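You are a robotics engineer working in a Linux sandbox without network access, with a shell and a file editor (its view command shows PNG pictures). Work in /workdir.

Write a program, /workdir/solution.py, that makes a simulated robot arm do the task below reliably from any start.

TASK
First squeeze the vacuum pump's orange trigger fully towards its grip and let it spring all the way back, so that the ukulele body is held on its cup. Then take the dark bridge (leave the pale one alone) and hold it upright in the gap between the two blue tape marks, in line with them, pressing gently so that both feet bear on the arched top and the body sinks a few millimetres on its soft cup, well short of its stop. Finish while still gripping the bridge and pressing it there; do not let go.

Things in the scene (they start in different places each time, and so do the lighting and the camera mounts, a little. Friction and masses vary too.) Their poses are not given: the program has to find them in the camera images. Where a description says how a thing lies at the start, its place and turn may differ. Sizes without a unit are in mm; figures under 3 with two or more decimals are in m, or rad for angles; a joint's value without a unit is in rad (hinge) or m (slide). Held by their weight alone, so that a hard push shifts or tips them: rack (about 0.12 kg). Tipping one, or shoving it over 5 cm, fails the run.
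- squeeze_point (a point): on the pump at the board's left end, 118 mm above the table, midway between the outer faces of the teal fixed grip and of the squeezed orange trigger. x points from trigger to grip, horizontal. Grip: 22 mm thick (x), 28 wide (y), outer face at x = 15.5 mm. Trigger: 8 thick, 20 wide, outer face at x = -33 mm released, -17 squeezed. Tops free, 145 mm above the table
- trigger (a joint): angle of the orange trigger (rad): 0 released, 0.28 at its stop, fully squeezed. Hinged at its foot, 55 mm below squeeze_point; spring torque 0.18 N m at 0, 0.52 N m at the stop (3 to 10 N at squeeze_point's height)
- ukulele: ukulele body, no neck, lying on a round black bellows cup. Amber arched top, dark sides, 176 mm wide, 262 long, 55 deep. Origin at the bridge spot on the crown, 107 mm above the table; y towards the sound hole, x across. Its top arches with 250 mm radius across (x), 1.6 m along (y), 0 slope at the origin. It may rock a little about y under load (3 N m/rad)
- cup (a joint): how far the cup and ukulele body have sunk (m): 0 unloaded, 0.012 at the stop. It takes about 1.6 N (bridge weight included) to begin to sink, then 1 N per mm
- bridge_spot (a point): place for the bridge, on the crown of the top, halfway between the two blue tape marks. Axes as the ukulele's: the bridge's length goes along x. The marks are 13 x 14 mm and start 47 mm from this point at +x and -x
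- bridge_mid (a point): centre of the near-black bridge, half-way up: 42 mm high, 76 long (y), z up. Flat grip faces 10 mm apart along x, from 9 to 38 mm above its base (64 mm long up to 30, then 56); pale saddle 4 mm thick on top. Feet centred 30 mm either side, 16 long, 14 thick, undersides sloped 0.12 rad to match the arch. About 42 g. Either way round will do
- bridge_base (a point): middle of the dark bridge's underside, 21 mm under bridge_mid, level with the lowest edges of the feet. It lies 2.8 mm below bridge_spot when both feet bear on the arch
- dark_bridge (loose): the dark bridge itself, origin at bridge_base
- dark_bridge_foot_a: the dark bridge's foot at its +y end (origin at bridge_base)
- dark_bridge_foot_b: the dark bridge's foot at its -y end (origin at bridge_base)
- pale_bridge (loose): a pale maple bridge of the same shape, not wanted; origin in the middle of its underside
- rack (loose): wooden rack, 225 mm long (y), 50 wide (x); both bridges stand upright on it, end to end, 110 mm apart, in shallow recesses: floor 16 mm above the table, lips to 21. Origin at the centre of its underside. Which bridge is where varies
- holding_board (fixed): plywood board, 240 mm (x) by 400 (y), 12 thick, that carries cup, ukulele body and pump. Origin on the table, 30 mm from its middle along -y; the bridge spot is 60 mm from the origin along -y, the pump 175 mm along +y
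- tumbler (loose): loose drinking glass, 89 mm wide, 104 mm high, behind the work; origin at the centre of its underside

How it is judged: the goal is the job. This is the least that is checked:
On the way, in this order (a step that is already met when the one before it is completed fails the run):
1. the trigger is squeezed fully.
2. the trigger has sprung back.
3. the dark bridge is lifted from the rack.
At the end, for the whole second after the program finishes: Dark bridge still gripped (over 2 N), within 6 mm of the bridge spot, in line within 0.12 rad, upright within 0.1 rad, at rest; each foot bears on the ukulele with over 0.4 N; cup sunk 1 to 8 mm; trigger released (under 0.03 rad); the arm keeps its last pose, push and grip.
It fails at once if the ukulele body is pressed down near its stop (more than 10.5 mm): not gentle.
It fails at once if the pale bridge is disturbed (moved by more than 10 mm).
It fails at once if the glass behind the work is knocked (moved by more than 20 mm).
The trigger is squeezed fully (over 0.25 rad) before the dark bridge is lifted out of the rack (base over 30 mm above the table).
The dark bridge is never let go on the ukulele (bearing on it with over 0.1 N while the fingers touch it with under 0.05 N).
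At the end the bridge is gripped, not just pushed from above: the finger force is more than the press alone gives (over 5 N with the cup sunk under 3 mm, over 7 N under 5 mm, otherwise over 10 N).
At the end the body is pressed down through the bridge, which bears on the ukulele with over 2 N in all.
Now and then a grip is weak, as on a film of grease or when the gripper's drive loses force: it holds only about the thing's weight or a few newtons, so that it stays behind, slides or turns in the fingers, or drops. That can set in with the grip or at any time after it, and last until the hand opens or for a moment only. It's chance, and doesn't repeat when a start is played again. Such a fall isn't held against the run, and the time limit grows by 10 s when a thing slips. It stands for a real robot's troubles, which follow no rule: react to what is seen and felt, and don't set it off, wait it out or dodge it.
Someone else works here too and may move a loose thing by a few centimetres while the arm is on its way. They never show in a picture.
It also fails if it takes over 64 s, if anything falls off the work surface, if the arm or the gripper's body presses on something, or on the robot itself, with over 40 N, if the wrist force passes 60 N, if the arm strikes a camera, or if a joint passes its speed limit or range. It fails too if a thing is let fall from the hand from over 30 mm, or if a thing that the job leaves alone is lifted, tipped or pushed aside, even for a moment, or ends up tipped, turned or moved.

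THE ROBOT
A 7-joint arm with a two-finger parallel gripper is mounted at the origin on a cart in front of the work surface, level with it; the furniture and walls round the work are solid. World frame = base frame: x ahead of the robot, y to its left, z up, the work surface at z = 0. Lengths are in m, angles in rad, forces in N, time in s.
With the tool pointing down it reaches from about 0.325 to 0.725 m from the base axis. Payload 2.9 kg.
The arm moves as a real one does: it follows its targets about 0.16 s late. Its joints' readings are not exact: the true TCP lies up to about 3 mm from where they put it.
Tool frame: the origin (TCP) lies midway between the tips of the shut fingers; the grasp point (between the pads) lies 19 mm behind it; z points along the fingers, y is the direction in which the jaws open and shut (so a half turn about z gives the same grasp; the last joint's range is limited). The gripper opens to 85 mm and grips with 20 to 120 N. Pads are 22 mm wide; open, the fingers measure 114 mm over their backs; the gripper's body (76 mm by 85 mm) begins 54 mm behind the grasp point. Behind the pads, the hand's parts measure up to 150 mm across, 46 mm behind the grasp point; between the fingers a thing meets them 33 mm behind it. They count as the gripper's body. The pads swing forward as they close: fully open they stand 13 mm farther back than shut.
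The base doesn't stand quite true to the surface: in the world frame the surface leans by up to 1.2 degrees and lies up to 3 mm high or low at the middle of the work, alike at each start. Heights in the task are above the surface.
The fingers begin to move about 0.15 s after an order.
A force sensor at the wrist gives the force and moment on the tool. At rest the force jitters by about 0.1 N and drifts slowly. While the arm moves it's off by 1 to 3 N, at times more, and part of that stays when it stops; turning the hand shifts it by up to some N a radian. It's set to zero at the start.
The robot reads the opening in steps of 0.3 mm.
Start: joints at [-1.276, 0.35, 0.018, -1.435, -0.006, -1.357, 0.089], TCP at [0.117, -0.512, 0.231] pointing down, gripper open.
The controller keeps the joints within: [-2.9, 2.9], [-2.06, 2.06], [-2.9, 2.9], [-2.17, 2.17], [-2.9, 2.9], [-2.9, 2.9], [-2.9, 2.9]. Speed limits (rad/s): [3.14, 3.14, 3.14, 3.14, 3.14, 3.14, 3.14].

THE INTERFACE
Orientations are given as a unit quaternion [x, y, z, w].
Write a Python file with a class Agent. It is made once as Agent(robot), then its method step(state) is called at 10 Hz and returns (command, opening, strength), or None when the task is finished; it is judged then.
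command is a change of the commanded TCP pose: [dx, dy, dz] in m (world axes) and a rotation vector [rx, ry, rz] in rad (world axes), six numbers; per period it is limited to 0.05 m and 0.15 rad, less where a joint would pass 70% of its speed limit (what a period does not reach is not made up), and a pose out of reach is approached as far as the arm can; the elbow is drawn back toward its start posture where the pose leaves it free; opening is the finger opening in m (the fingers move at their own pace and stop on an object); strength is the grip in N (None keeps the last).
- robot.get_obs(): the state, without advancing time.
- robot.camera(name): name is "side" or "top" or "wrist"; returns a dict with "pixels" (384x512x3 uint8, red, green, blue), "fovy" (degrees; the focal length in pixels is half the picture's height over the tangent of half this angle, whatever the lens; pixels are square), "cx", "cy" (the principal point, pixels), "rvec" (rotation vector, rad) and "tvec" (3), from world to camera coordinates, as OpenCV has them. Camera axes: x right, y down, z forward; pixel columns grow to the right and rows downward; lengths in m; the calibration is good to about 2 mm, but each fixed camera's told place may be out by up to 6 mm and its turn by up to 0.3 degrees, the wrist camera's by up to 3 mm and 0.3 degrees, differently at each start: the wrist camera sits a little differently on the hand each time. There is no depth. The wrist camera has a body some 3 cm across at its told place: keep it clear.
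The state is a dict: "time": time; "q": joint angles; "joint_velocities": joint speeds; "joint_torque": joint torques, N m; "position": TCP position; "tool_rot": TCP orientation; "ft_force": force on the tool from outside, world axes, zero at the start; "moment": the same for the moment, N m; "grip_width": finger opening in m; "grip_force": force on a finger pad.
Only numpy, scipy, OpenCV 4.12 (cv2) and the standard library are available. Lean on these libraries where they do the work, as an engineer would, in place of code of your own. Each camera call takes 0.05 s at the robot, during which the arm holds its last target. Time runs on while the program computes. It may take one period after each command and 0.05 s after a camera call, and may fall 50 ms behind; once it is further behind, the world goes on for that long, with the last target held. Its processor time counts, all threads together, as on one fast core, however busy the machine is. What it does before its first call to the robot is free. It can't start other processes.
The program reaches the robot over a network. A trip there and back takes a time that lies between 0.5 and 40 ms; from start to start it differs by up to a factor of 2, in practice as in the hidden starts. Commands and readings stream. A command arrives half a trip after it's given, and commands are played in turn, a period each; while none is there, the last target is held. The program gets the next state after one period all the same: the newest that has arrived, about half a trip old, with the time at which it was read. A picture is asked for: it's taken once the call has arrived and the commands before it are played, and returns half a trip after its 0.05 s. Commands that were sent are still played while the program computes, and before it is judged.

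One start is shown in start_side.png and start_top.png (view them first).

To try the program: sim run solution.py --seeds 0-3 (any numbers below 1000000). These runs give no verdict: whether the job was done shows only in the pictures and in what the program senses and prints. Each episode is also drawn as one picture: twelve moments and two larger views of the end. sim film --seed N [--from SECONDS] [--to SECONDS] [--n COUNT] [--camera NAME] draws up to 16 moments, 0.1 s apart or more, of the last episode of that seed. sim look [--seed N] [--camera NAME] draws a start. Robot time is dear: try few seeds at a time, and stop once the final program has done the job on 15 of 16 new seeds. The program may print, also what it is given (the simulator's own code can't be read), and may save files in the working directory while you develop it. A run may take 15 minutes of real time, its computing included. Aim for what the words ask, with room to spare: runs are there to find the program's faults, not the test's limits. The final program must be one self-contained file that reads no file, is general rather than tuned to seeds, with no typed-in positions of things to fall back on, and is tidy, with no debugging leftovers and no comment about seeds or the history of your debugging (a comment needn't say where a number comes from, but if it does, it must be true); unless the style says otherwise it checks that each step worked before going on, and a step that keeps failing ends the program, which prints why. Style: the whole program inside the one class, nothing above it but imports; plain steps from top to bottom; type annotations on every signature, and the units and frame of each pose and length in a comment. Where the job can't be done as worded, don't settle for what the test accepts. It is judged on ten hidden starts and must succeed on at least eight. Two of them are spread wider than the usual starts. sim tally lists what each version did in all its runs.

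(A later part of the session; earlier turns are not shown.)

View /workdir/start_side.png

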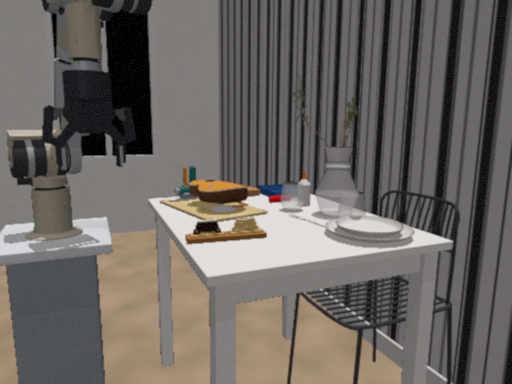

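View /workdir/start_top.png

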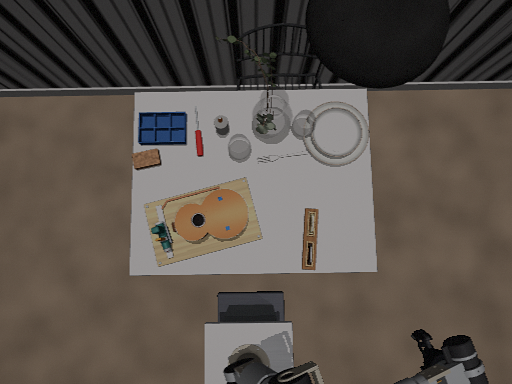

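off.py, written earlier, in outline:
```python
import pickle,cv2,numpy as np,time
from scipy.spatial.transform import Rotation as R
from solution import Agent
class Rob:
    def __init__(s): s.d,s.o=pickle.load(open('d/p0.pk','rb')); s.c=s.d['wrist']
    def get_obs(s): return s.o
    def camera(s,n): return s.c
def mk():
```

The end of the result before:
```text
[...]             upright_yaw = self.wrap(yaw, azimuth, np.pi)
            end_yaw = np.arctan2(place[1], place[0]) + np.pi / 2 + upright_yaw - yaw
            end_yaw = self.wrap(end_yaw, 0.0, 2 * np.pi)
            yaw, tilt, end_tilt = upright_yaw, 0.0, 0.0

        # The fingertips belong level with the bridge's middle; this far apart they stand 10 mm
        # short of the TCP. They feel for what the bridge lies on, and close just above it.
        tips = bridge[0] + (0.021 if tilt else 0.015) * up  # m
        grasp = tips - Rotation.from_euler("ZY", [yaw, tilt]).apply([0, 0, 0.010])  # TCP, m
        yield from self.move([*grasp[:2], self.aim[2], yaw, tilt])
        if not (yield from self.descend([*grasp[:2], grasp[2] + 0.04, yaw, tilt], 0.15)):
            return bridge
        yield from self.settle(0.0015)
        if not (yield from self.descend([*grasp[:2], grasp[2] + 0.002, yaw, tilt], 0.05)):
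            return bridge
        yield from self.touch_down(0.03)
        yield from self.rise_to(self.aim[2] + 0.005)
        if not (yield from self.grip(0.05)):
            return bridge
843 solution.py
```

```bash
cd /workdir; sim run solution.py --seeds 100-107
```

```text
seed 100: ran (30.42 s, 0.43 s of it while the program computed)
  peaks (forces smoothed over 0.04 s; joint_speed as a share of its limit): {'wrist_N': 12.7, 'joint_speed': 0.45}
  printed:
    The bridge is pressed on with 5.3 N, 2.4 N of it on the lighter foot, 0.3 mm from its spot.
seed 101: ran (53.37 s, 0.35 s of it while the program computed)
  peaks (forces smoothed over 0.04 s; joint_speed as a share of its limit): {'wrist_N': 14.24, 'joint_speed': 0.34}
  printed:
    The bridge did not come with the hand; trying again.
    The bridge slipped in the fingers; taking it anew.
    The bridge is pressed on with 5.8 N, 1.6 N of it on the lighter foot, 1.5 mm from its spot.
seed 102: ran (29.2 s, 0.11 s of it while the program computed)
  peaks (forces smoothed over 0.04 s; joint_speed as a share of its limit): {'wrist_N': 13.47, 'joint_speed': 0.31}
  printed:
    The bridge is pressed on with 5.8 N, 2.8 N of it on the lighter foot, 0.8 mm from its spot.
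seed 103: ran (29.75 s, 0.22 s of it while the program computed)
  peaks (forces smoothed over 0.04 s; joint_speed as a share of its limit): {'wrist_N': 12.92, 'joint_speed': 0.3}
  printed:
    The bridge is pressed on with 5.5 N, 2.6 N of it on the lighter foot, 0.1 mm from its spot.
seed 104: ran (30.66 s, 0.28 s of it while the program computed)
  peaks (forces smoothed over 0.04 s; joint_speed as a share of its limit): {'wrist_N': 11.78, 'joint_speed': 0.31}
  printed:
    The bridge is pressed on with 5.4 N, 2.3 N of it on the lighter foot, 0.4 mm from its spot.
seed 105: ran (29.42 s, 0.39 s of it while the program computed)
  peaks (forces smoothed over 0.04 s; joint_speed as a share of its limit): {'wrist_N': 12.27, 'joint_speed': 0.33}
  printed:
    The bridge is pressed on with 5.7 N, 1.5 N of it on the lighter foot, 0.3 mm from its spot.
seed 106: ran (31.21 s, 0.13 s of it while the program computed)
  peaks (forces smoothed over 0.04 s; joint_speed as a share of its limit): {'wrist_N': 11.86, 'joint_speed': 0.3}
  printed:
    The bridge is pressed on with 5.7 N, 2.4 N of it on the lighter foot, 0.5 mm from its spot.
seed 107: ran (32.31 s, 0.13 s of it while the program computed)
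  peaks (forces smoothed over 0.04 s; joint_speed as a share of its limit): {'wrist_N': 12.12, 'joint_speed': 0.31}
  printed:
    The bridge is pressed on with 6.0 N, 2.9 N of it on the lighter foot, 1.7 mm from its spot.
seed 100 drawn, picture: /workdir/pics/film_34_100.png
seed 101 drawn, picture: /workdir/pics/film_34_101.png
seed 102 drawn, picture: /workdir/pics/film_34_102.png
seed 103 drawn, picture: /workdir/pics/film_34_103.png
seed 104 drawn, picture: /workdir/pics/film_34_104.png
seed 105 drawn, picture: /workdir/pics/film_34_105.png
seed 106 drawn, picture: /workdir/pics/film_34_106.png
seed 107 drawn, picture: /workdir/pics/film_34_107.png
8 run
```

```bash
cd /workdir; sim film --seed 101 --from 20 --to 36 --n 16 --camera wrist; python3 -c "
import cv2,numpy as np
c=[cv2.resize(cv2.imread(f'pics/film_34_{i}.png')[675:],None,fx=.8,fy=.8,interpolation=cv2.INTER_AREA) for i in range(100,108)]
cv2.imwrite('m.png',np.vstack([np.hstack(c[k*2:k*2+2]) for k in range(4)]))"; ls pics | grep 101
```

View /workdir/m.png

View /workdir/pics/part_4_101.png

```text
picture: /workdir/pics/part_4_101.png
film_34_101.png
part_4_101.png
```

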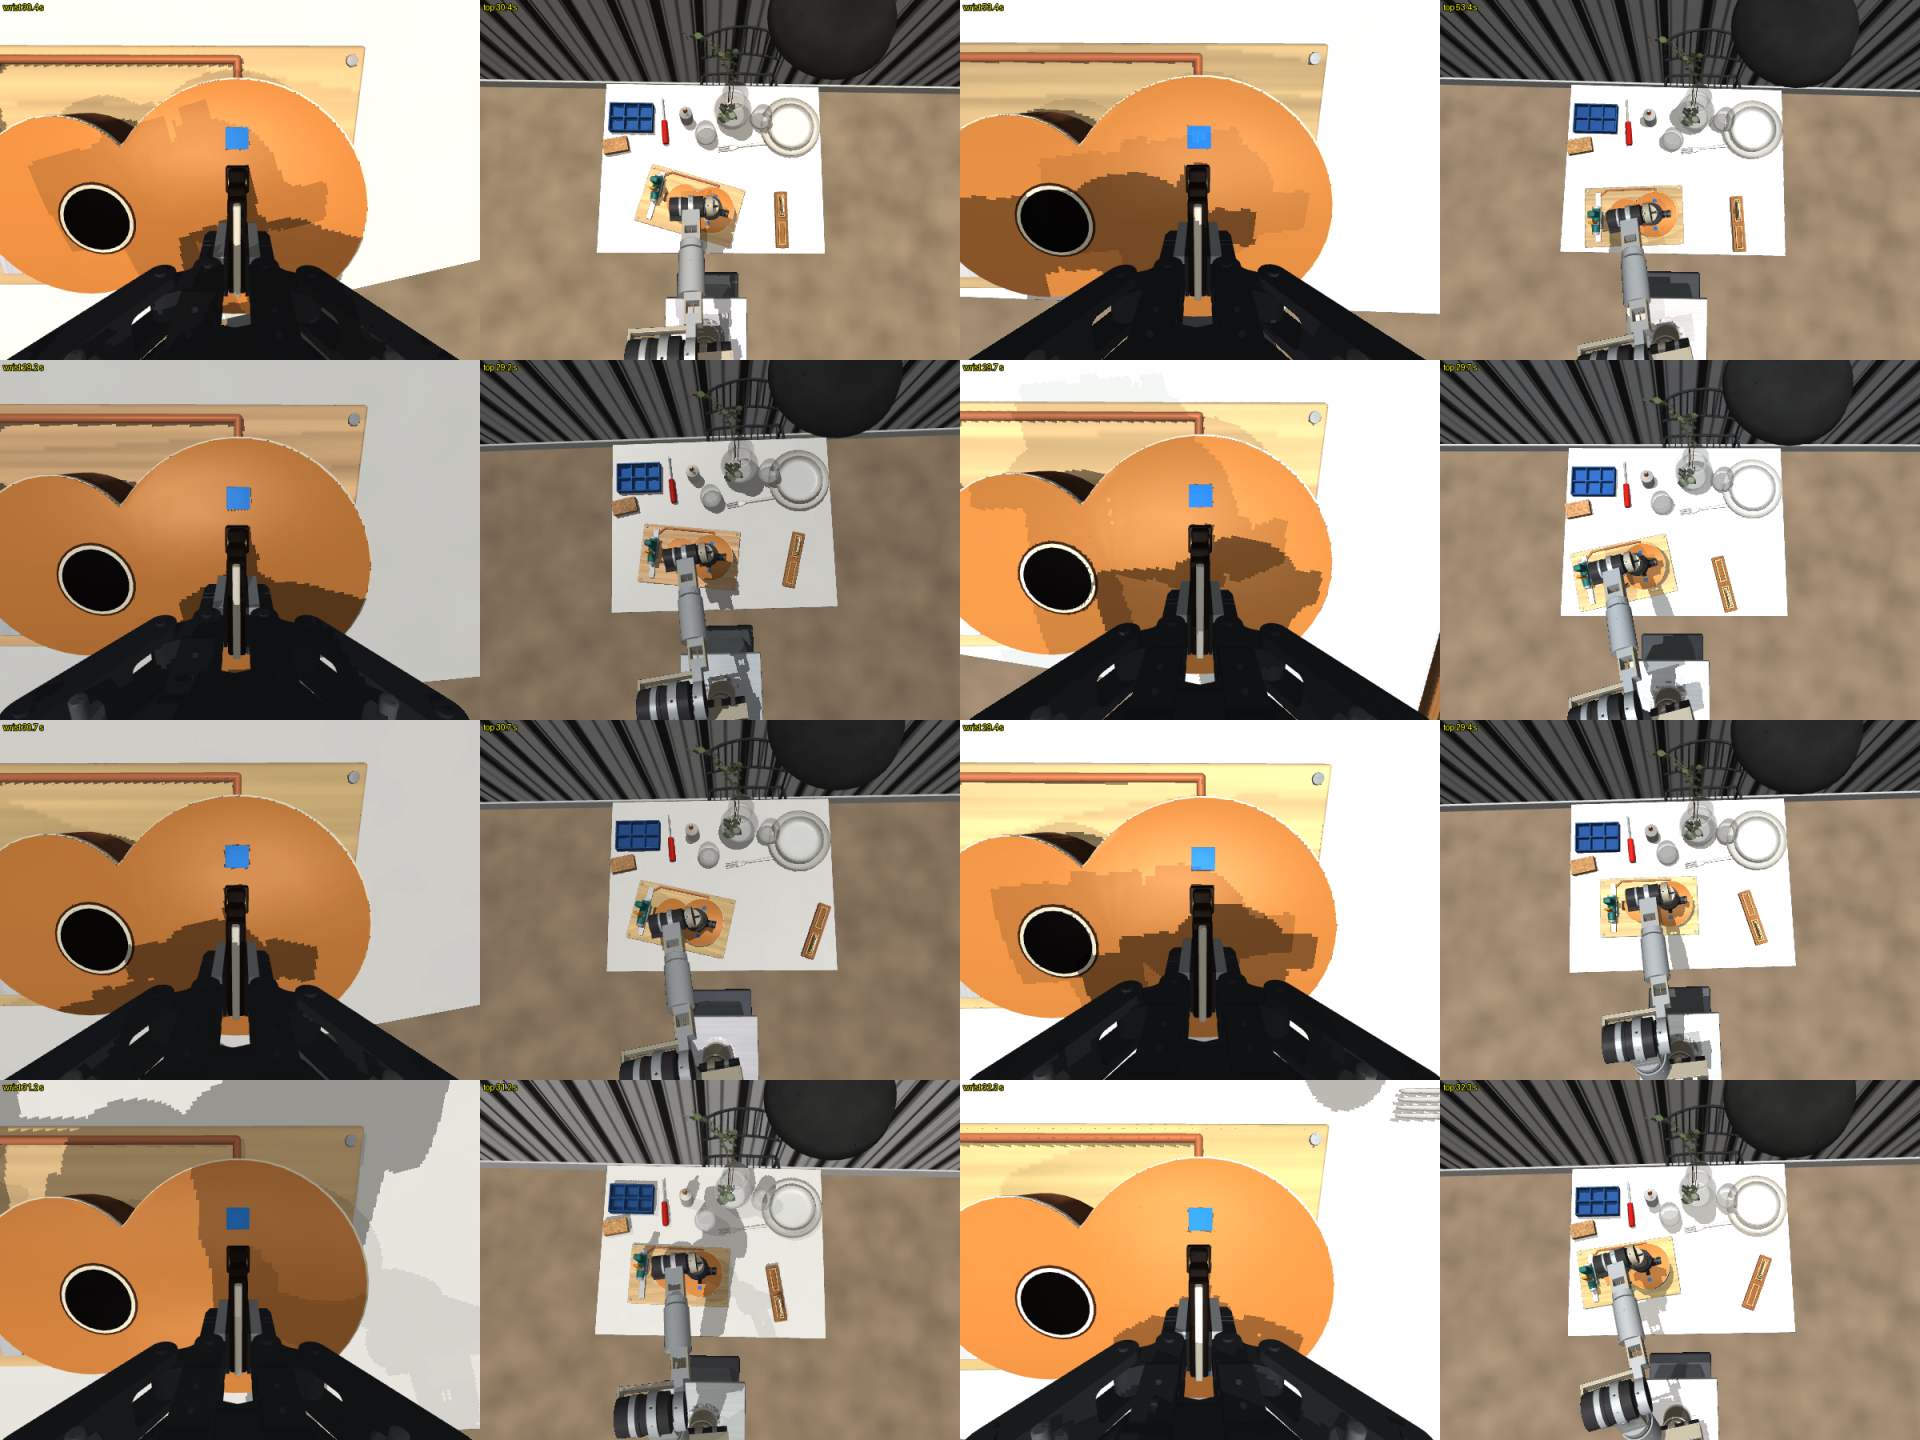

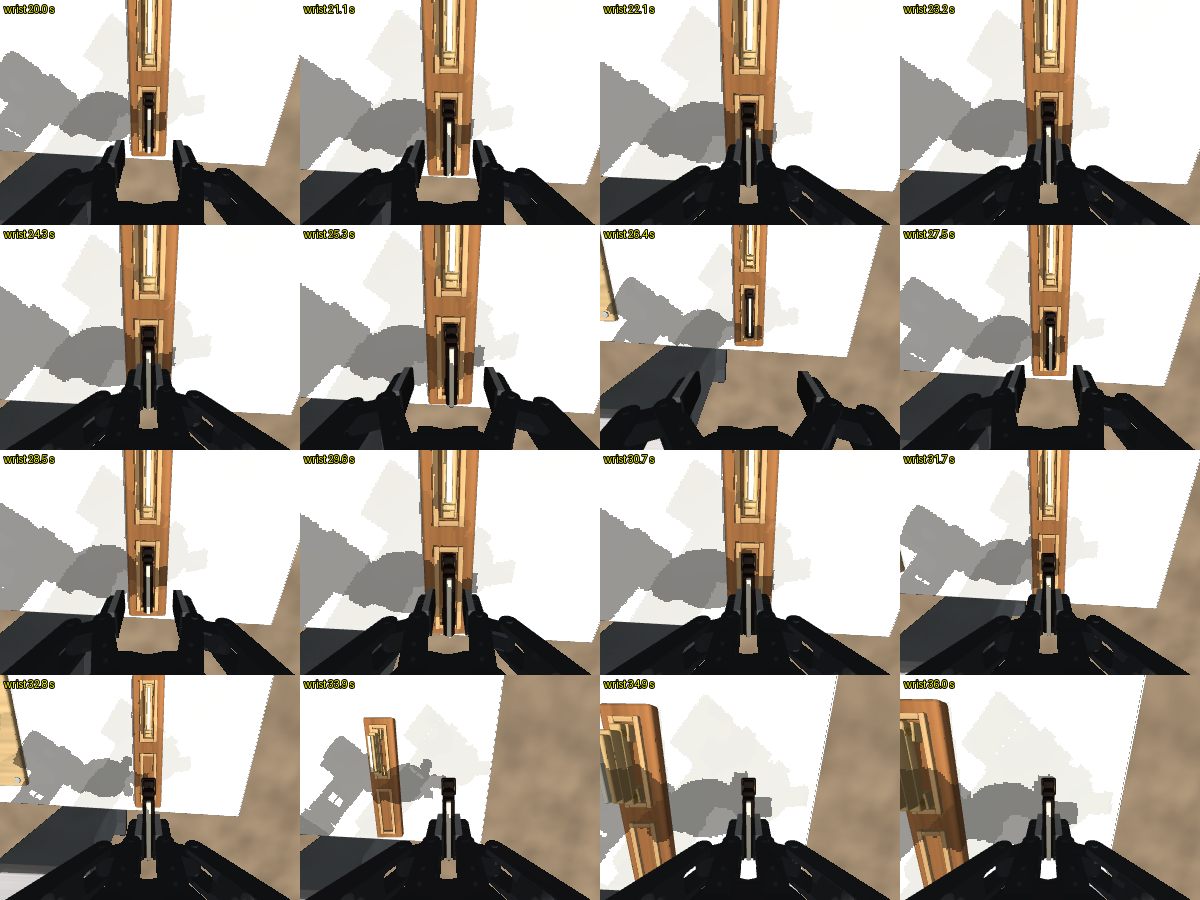

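```bash
cd /workdir; python3 mkdev.py; sim run dev.py --seeds 101 | tee o.txt; f=$(grep -o 'd/r.*pk' o.txt); cat > t13.py <<'E'
from off import *
import sys
r,a=mk(); P,L=pickle.load(open(sys.argv[1],'rb')); r.c=P[1][2]; r.o=P[1][3]; a.camera_shift=0; a.calibrate_wrist_camera(); ims=[]
for t,n,c,o in P:
    if n=='wrist' and t in('pick_bridge','seat_bridge') and .006<o['grip_width']<.02:
        r.c=c; a.state=o; h=a.fit_in_hand((np.array([0,0,-.014]),R.identity())); v=a.look('wrist')|a.mount
        ims.append(np.vstack([overlay(a,v,c,h,4,(50,170)),overlay(a,v,dict(pixels=np.dstack([v['dark']*255]*3)),h,4,(50,170))]))
cv2.imwrite('m.png',np.hstack(ims[:10]))
E
python3 t13.py $f
```

View /workdir/m.png

```text
seed 101: ran (31.87 s, 0.15 s of it while the program computed)
  peaks (forces smoothed over 0.04 s; joint_speed as a share of its limit): {'wrist_N': 11.87, 'joint_speed': 0.34}
  printed:
    /workdir/d/rf42077.pk
    0.1 shift 0.5
    0.1 rackguess [ 0.4    -0.2816  0.016 ]
    12.5 pump w 0.0342 gf 29 F [1.8 0.5 6.7] max 13.3
    16.0 spot [0.4802 0.0554 0.1104] 0.047 top diff [-0.0021  0.0023  0.0034]
    17.9 find (array([ 0.3969, -0.2863,  0.0203]), array([0.0666, 0.    , 0.    ]), 0.93)
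    19.8 refit (array([ 0.3955, -0.2862,  0.0162]), array([0.0647, 0.    , 0.    ]), 0.94)
    21.3 refit (array([ 0.3959, -0.2865,  0.018 ]), array([0.0601, 0.    , 0.    ]), 0.91)
    22.1 hand [  2.    0.  -10.4] -0.002 px [-0.6  0.9] w 0.0086 gf 62
    22.9 hand [  2.    0.  -10.1] 0.004 px [ 0.  -0.4] w 0.0086 gf 61
    24.1 hand [  1.8   0.  -10.5] 0.005 px [ 0.1 -0.5] w 0.0086 gf 61
    26.0 hand [ 2.1  0.  -8.4] 0.019 px [ 0.2 -0.8] w 0.0086 gf 61
    26.9 hand [  1.7   0.  -10.8] 0.007 px [ 0.1 -0.8] w 0.0086 gf 61
    30.3 hand [  1.4   0.  -11.2] 0.008 px [ 0.4 -0.7] w 0.0086 gf 62
    30.3 press [1.24 0.55 5.45] M -0.022 z 0.1153 tilt 0.0
    The bridge is pressed on with 5.5 N, 2.4 N of it on the lighter foot, 1.7 mm from its spot.
    30.3 END off mm (x,y) [-0.9853 -0.7769] sink by travel 2.8
seed 101 drawn, picture: /workdir/pics/film_35_101.png
1 run
```

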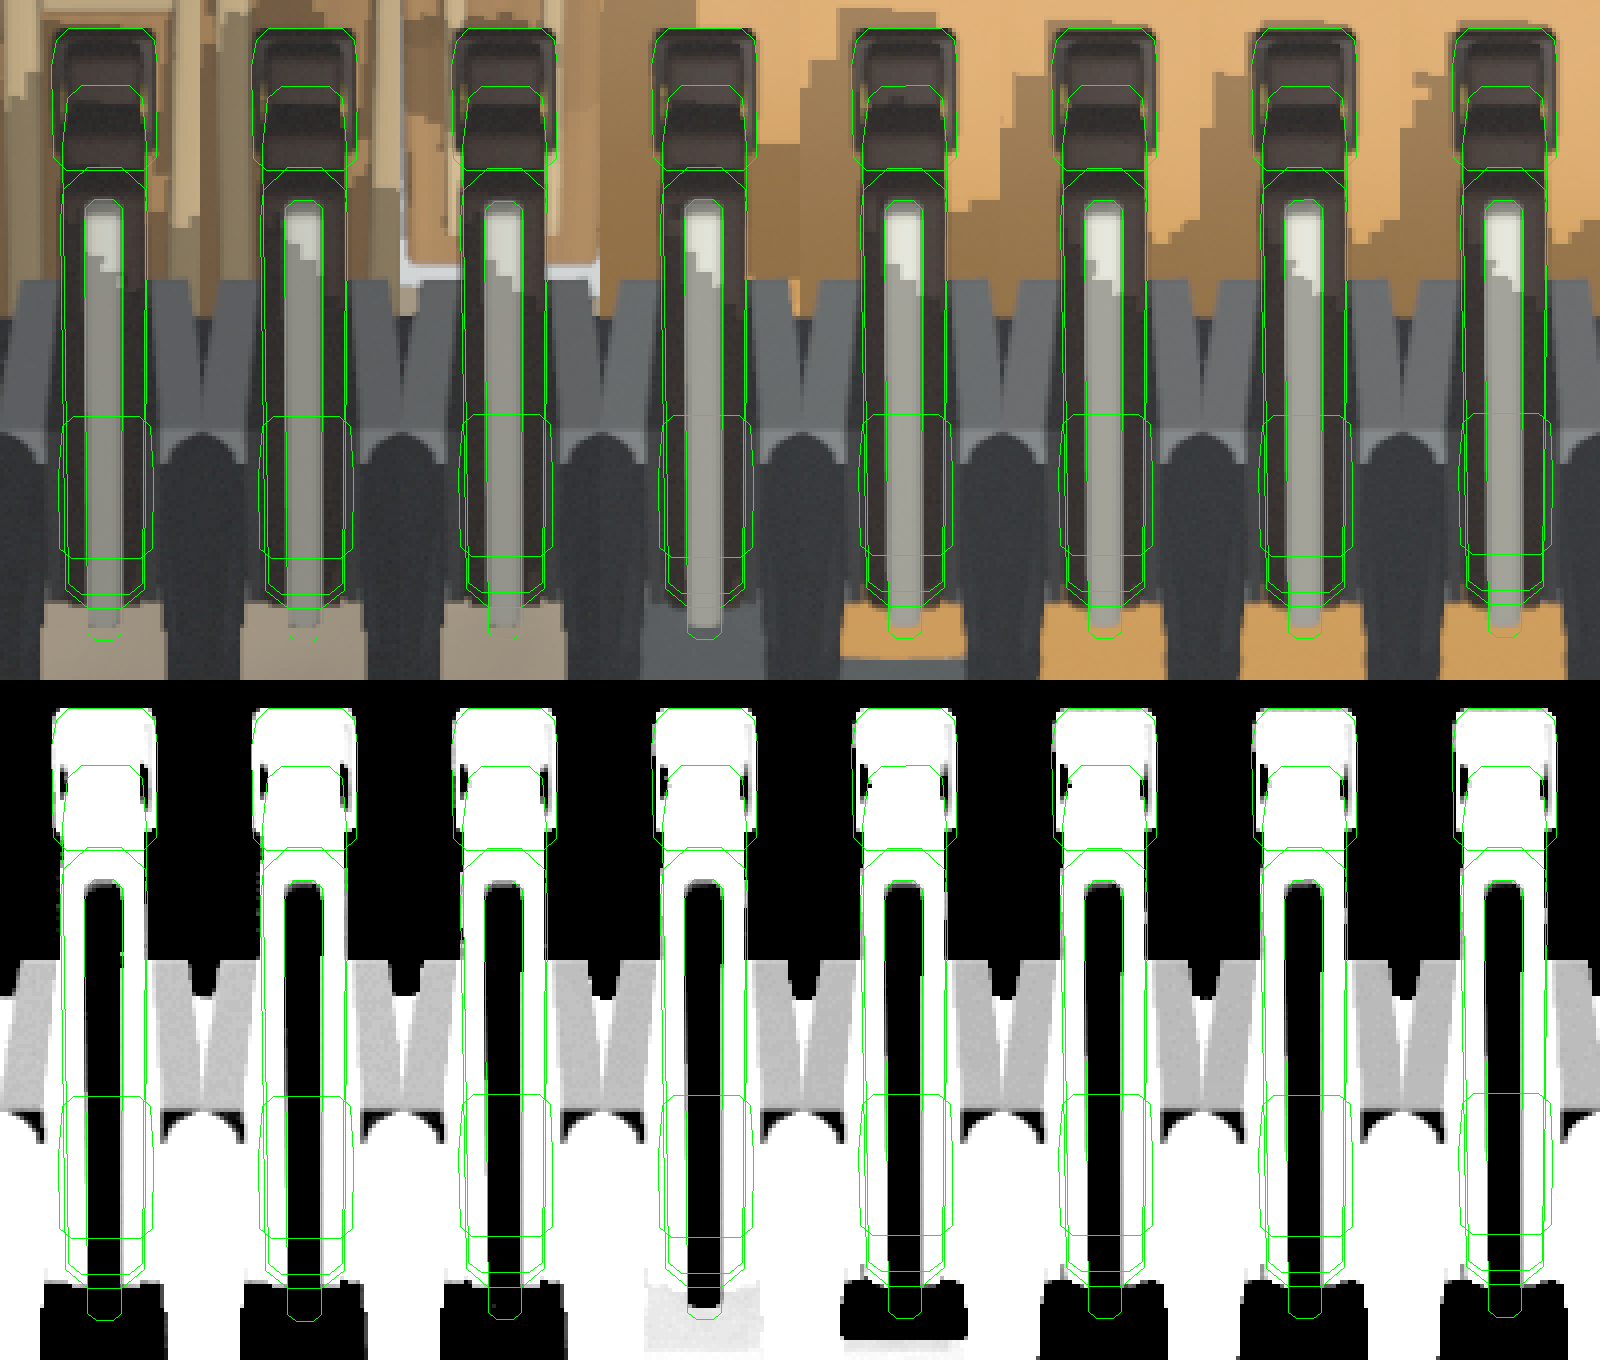

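```bash
cd /workdir; sim run solution.py --seeds 108-115; sim tally | tail -n 12;  python3 -c "
import cv2,numpy as np,glob
c=[cv2.resize(cv2.imread(glob.glob(f'pics/film_*_{i}.png')[0])[675:],None,fx=.8,fy=.8,interpolation=cv2.INTER_AREA) for i in range(108,116)]
cv2.imwrite('m.png',np.vstack([np.hstack(c[k*2:k*2+2]) for k in range(4)]))"
```

View /workdir/m.png

```text
seed 108: ran (45.22 s, 0.4 s of it while the program computed)
  peaks (forces smoothed over 0.04 s; joint_speed as a share of its limit): {'wrist_N': 12.46, 'joint_speed': 0.3}
  printed:
    The bridge slipped in the fingers; taking it anew.
    The bridge is pressed on with 5.5 N, 2.4 N of it on the lighter foot, 1.2 mm from its spot.
seed 109: ran (29.68 s, 0.18 s of it while the program computed)
  peaks (forces smoothed over 0.04 s; joint_speed as a share of its limit): {'wrist_N': 13.69, 'joint_speed': 0.3}
  printed:
    The bridge is pressed on with 5.5 N, 2.5 N of it on the lighter foot, 0.7 mm from its spot.
seed 110: ran (36.15 s, 0.25 s of it while the program computed)
  peaks (forces smoothed over 0.04 s; joint_speed as a share of its limit): {'wrist_N': 11.84, 'joint_speed': 0.33}
  printed:
    The bridge is pressed on with 5.6 N, 1.2 N of it on the lighter foot, 0.5 mm from its spot.
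seed 111: ran (29.32 s, 0.11 s of it while the program computed)
  peaks (forces smoothed over 0.04 s; joint_speed as a share of its limit): {'wrist_N': 12.1, 'joint_speed': 0.31}
  printed:
    The bridge is pressed on with 5.4 N, 2.0 N of it on the lighter foot, 0.7 mm from its spot.
seed 112: ran (29.68 s, 0.3 s of it while the program computed)
  peaks (forces smoothed over 0.04 s; joint_speed as a share of its limit): {'wrist_N': 10.01, 'joint_speed': 0.45}
  printed:
    The bridge is pressed on with 5.5 N, 2.5 N of it on the lighter foot, 0.3 mm from its spot.
seed 113: ran (28.75 s, 0.2 s of it while the program computed)
  peaks (forces smoothed over 0.04 s; joint_speed as a share of its limit): {'wrist_N': 11.8, 'joint_speed': 0.29}
  printed:
    The bridge is pressed on with 5.1 N, 2.4 N of it on the lighter foot, 0.2 mm from its spot.
seed 114: ran (30.02 s, 0.14 s of it while the program computed)
  peaks (forces smoothed over 0.04 s; joint_speed as a share of its limit): {'wrist_N': 12.29, 'joint_speed': 0.3}
  printed:
    The bridge is pressed on with 5.6 N, 2.6 N of it on the lighter foot, 0.8 mm from its spot.
seed 115: ran (33.19 s, 0.23 s of it while the program computed)
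  peaks (forces smoothed over 0.04 s; joint_speed as a share of its limit): {'wrist_N': 12.61, 'joint_speed': 0.29}
  printed:
    The bridge is pressed on with 5.9 N, 2.9 N of it on the lighter foot, 1.0 mm from its spot.
seed 108 drawn, picture: /workdir/pics/film_43_108.png
seed 109 drawn, picture: /workdir/pics/film_43_109.png
seed 110 drawn, picture: /workdir/pics/film_43_110.png
seed 111 drawn, picture: /workdir/pics/film_43_111.png
seed 112 drawn, picture: /workdir/pics/film_43_112.png
seed 113 drawn, picture: /workdir/pics/film_43_113.png
seed 114 drawn, picture: /workdir/pics/film_43_114.png
seed 115 drawn, picture: /workdir/pics/film_43_115.png
8 run
version 3, base.py: 2 runs, on seeds 4,6; peak wrist force 60 N, highest fall 0 mm, largest shift of a thing to be left alone 0 mm
version 4, dev.py: 4 runs, on seeds 0-3; peak wrist force 15 N, highest fall 0 mm, largest shift of a thing to be left alone 0 mm
version 5, dev.py: 1 runs, on seeds 1; peak wrist force 1 N, highest fall 0 mm, largest shift of a thing to be left alone 0 mm
version 6, dev.py: 4 runs, on seeds 1,14,20,27; peak wrist force 13 N, highest fall 0 mm, largest shift of a thing to be left alone 0 mm
version 7, dev.py: 2 runs, on seeds 8-9; peak wrist force 12 N, highest fall 0 mm, largest shift of a thing to be left alone 0 mm
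version 8, dev.py: 2 runs, on seeds 11,13; peak wrist force 24 N, highest fall 0 mm, largest shift of a thing to be left alone 0 mm
version 9, dev.py: 2 runs, on seeds 11,13; peak wrist force 14 N, highest fall 0 mm, largest shift of a thing to be left alone 2 mm
version 10, dev.py: 1 runs, on seeds 19; peak wrist force 15 N, highest fall 0 mm, largest shift of a thing to be left alone 0 mm
version 11, dev.py: 2 runs, on seeds 16,22; peak wrist force 10 N, highest fall 119 mm, largest shift of a thing to be left alone 0 mm
version 12, dev.py: 4 runs, on seeds 15-16,18,24; peak wrist force 8 N, highest fall 21 mm, largest shift of a thing to be left alone 1 mm
version 13, solution.py as it stands: 16 runs, on seeds 100-115; peak wrist force 14 N, highest fall 0 mm, largest shift of a thing to be left alone 0 mm
version 14, dev.py: 1 runs, on seeds 101; peak wrist force 12 N, highest fall 0 mm, largest shift of a thing to be left alone 0 mm
```

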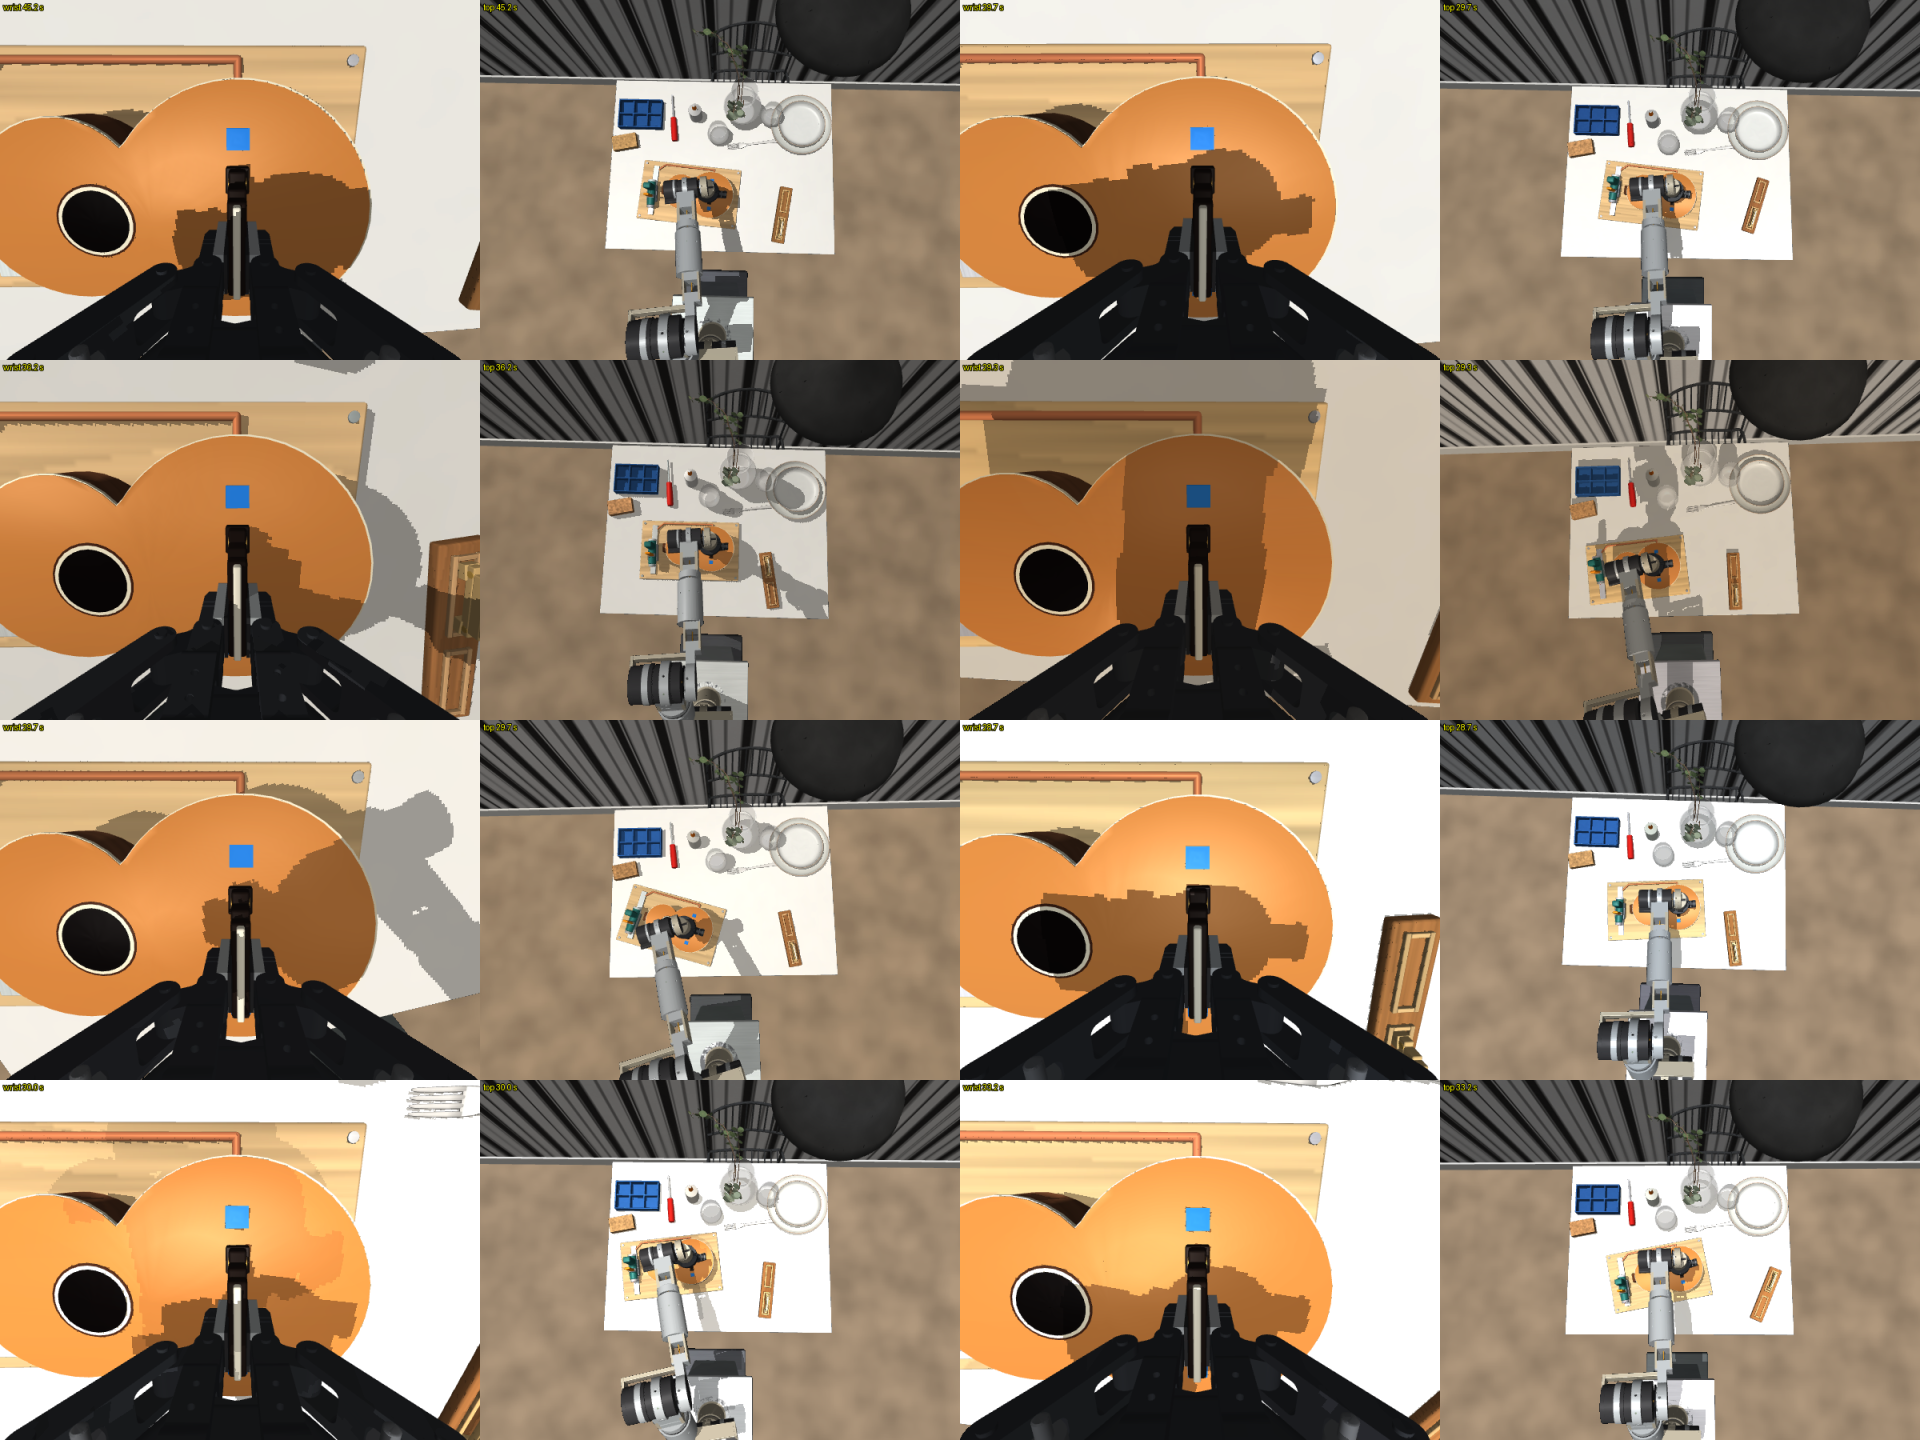

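```bash
cd /workdir; rm -rf d L __pycache__ t[0-9]*.py inj*.py off*.py sol_dbg.py dev.py mkdev.py base.py probe.py show.py m.png mt.png mw.png o.txt; ls; grep -n -i 'seed\|debug\|open(' solution.py; sim tally | grep 'as it stands'
```

```text
pics
solution.py
start_side.png
start_top.png
version 13, solution.py as it stands: 16 runs, on seeds 100-115; peak wrist force 14 N, highest fall 0 mm, largest shift of a thing to be left alone 0 mm
```

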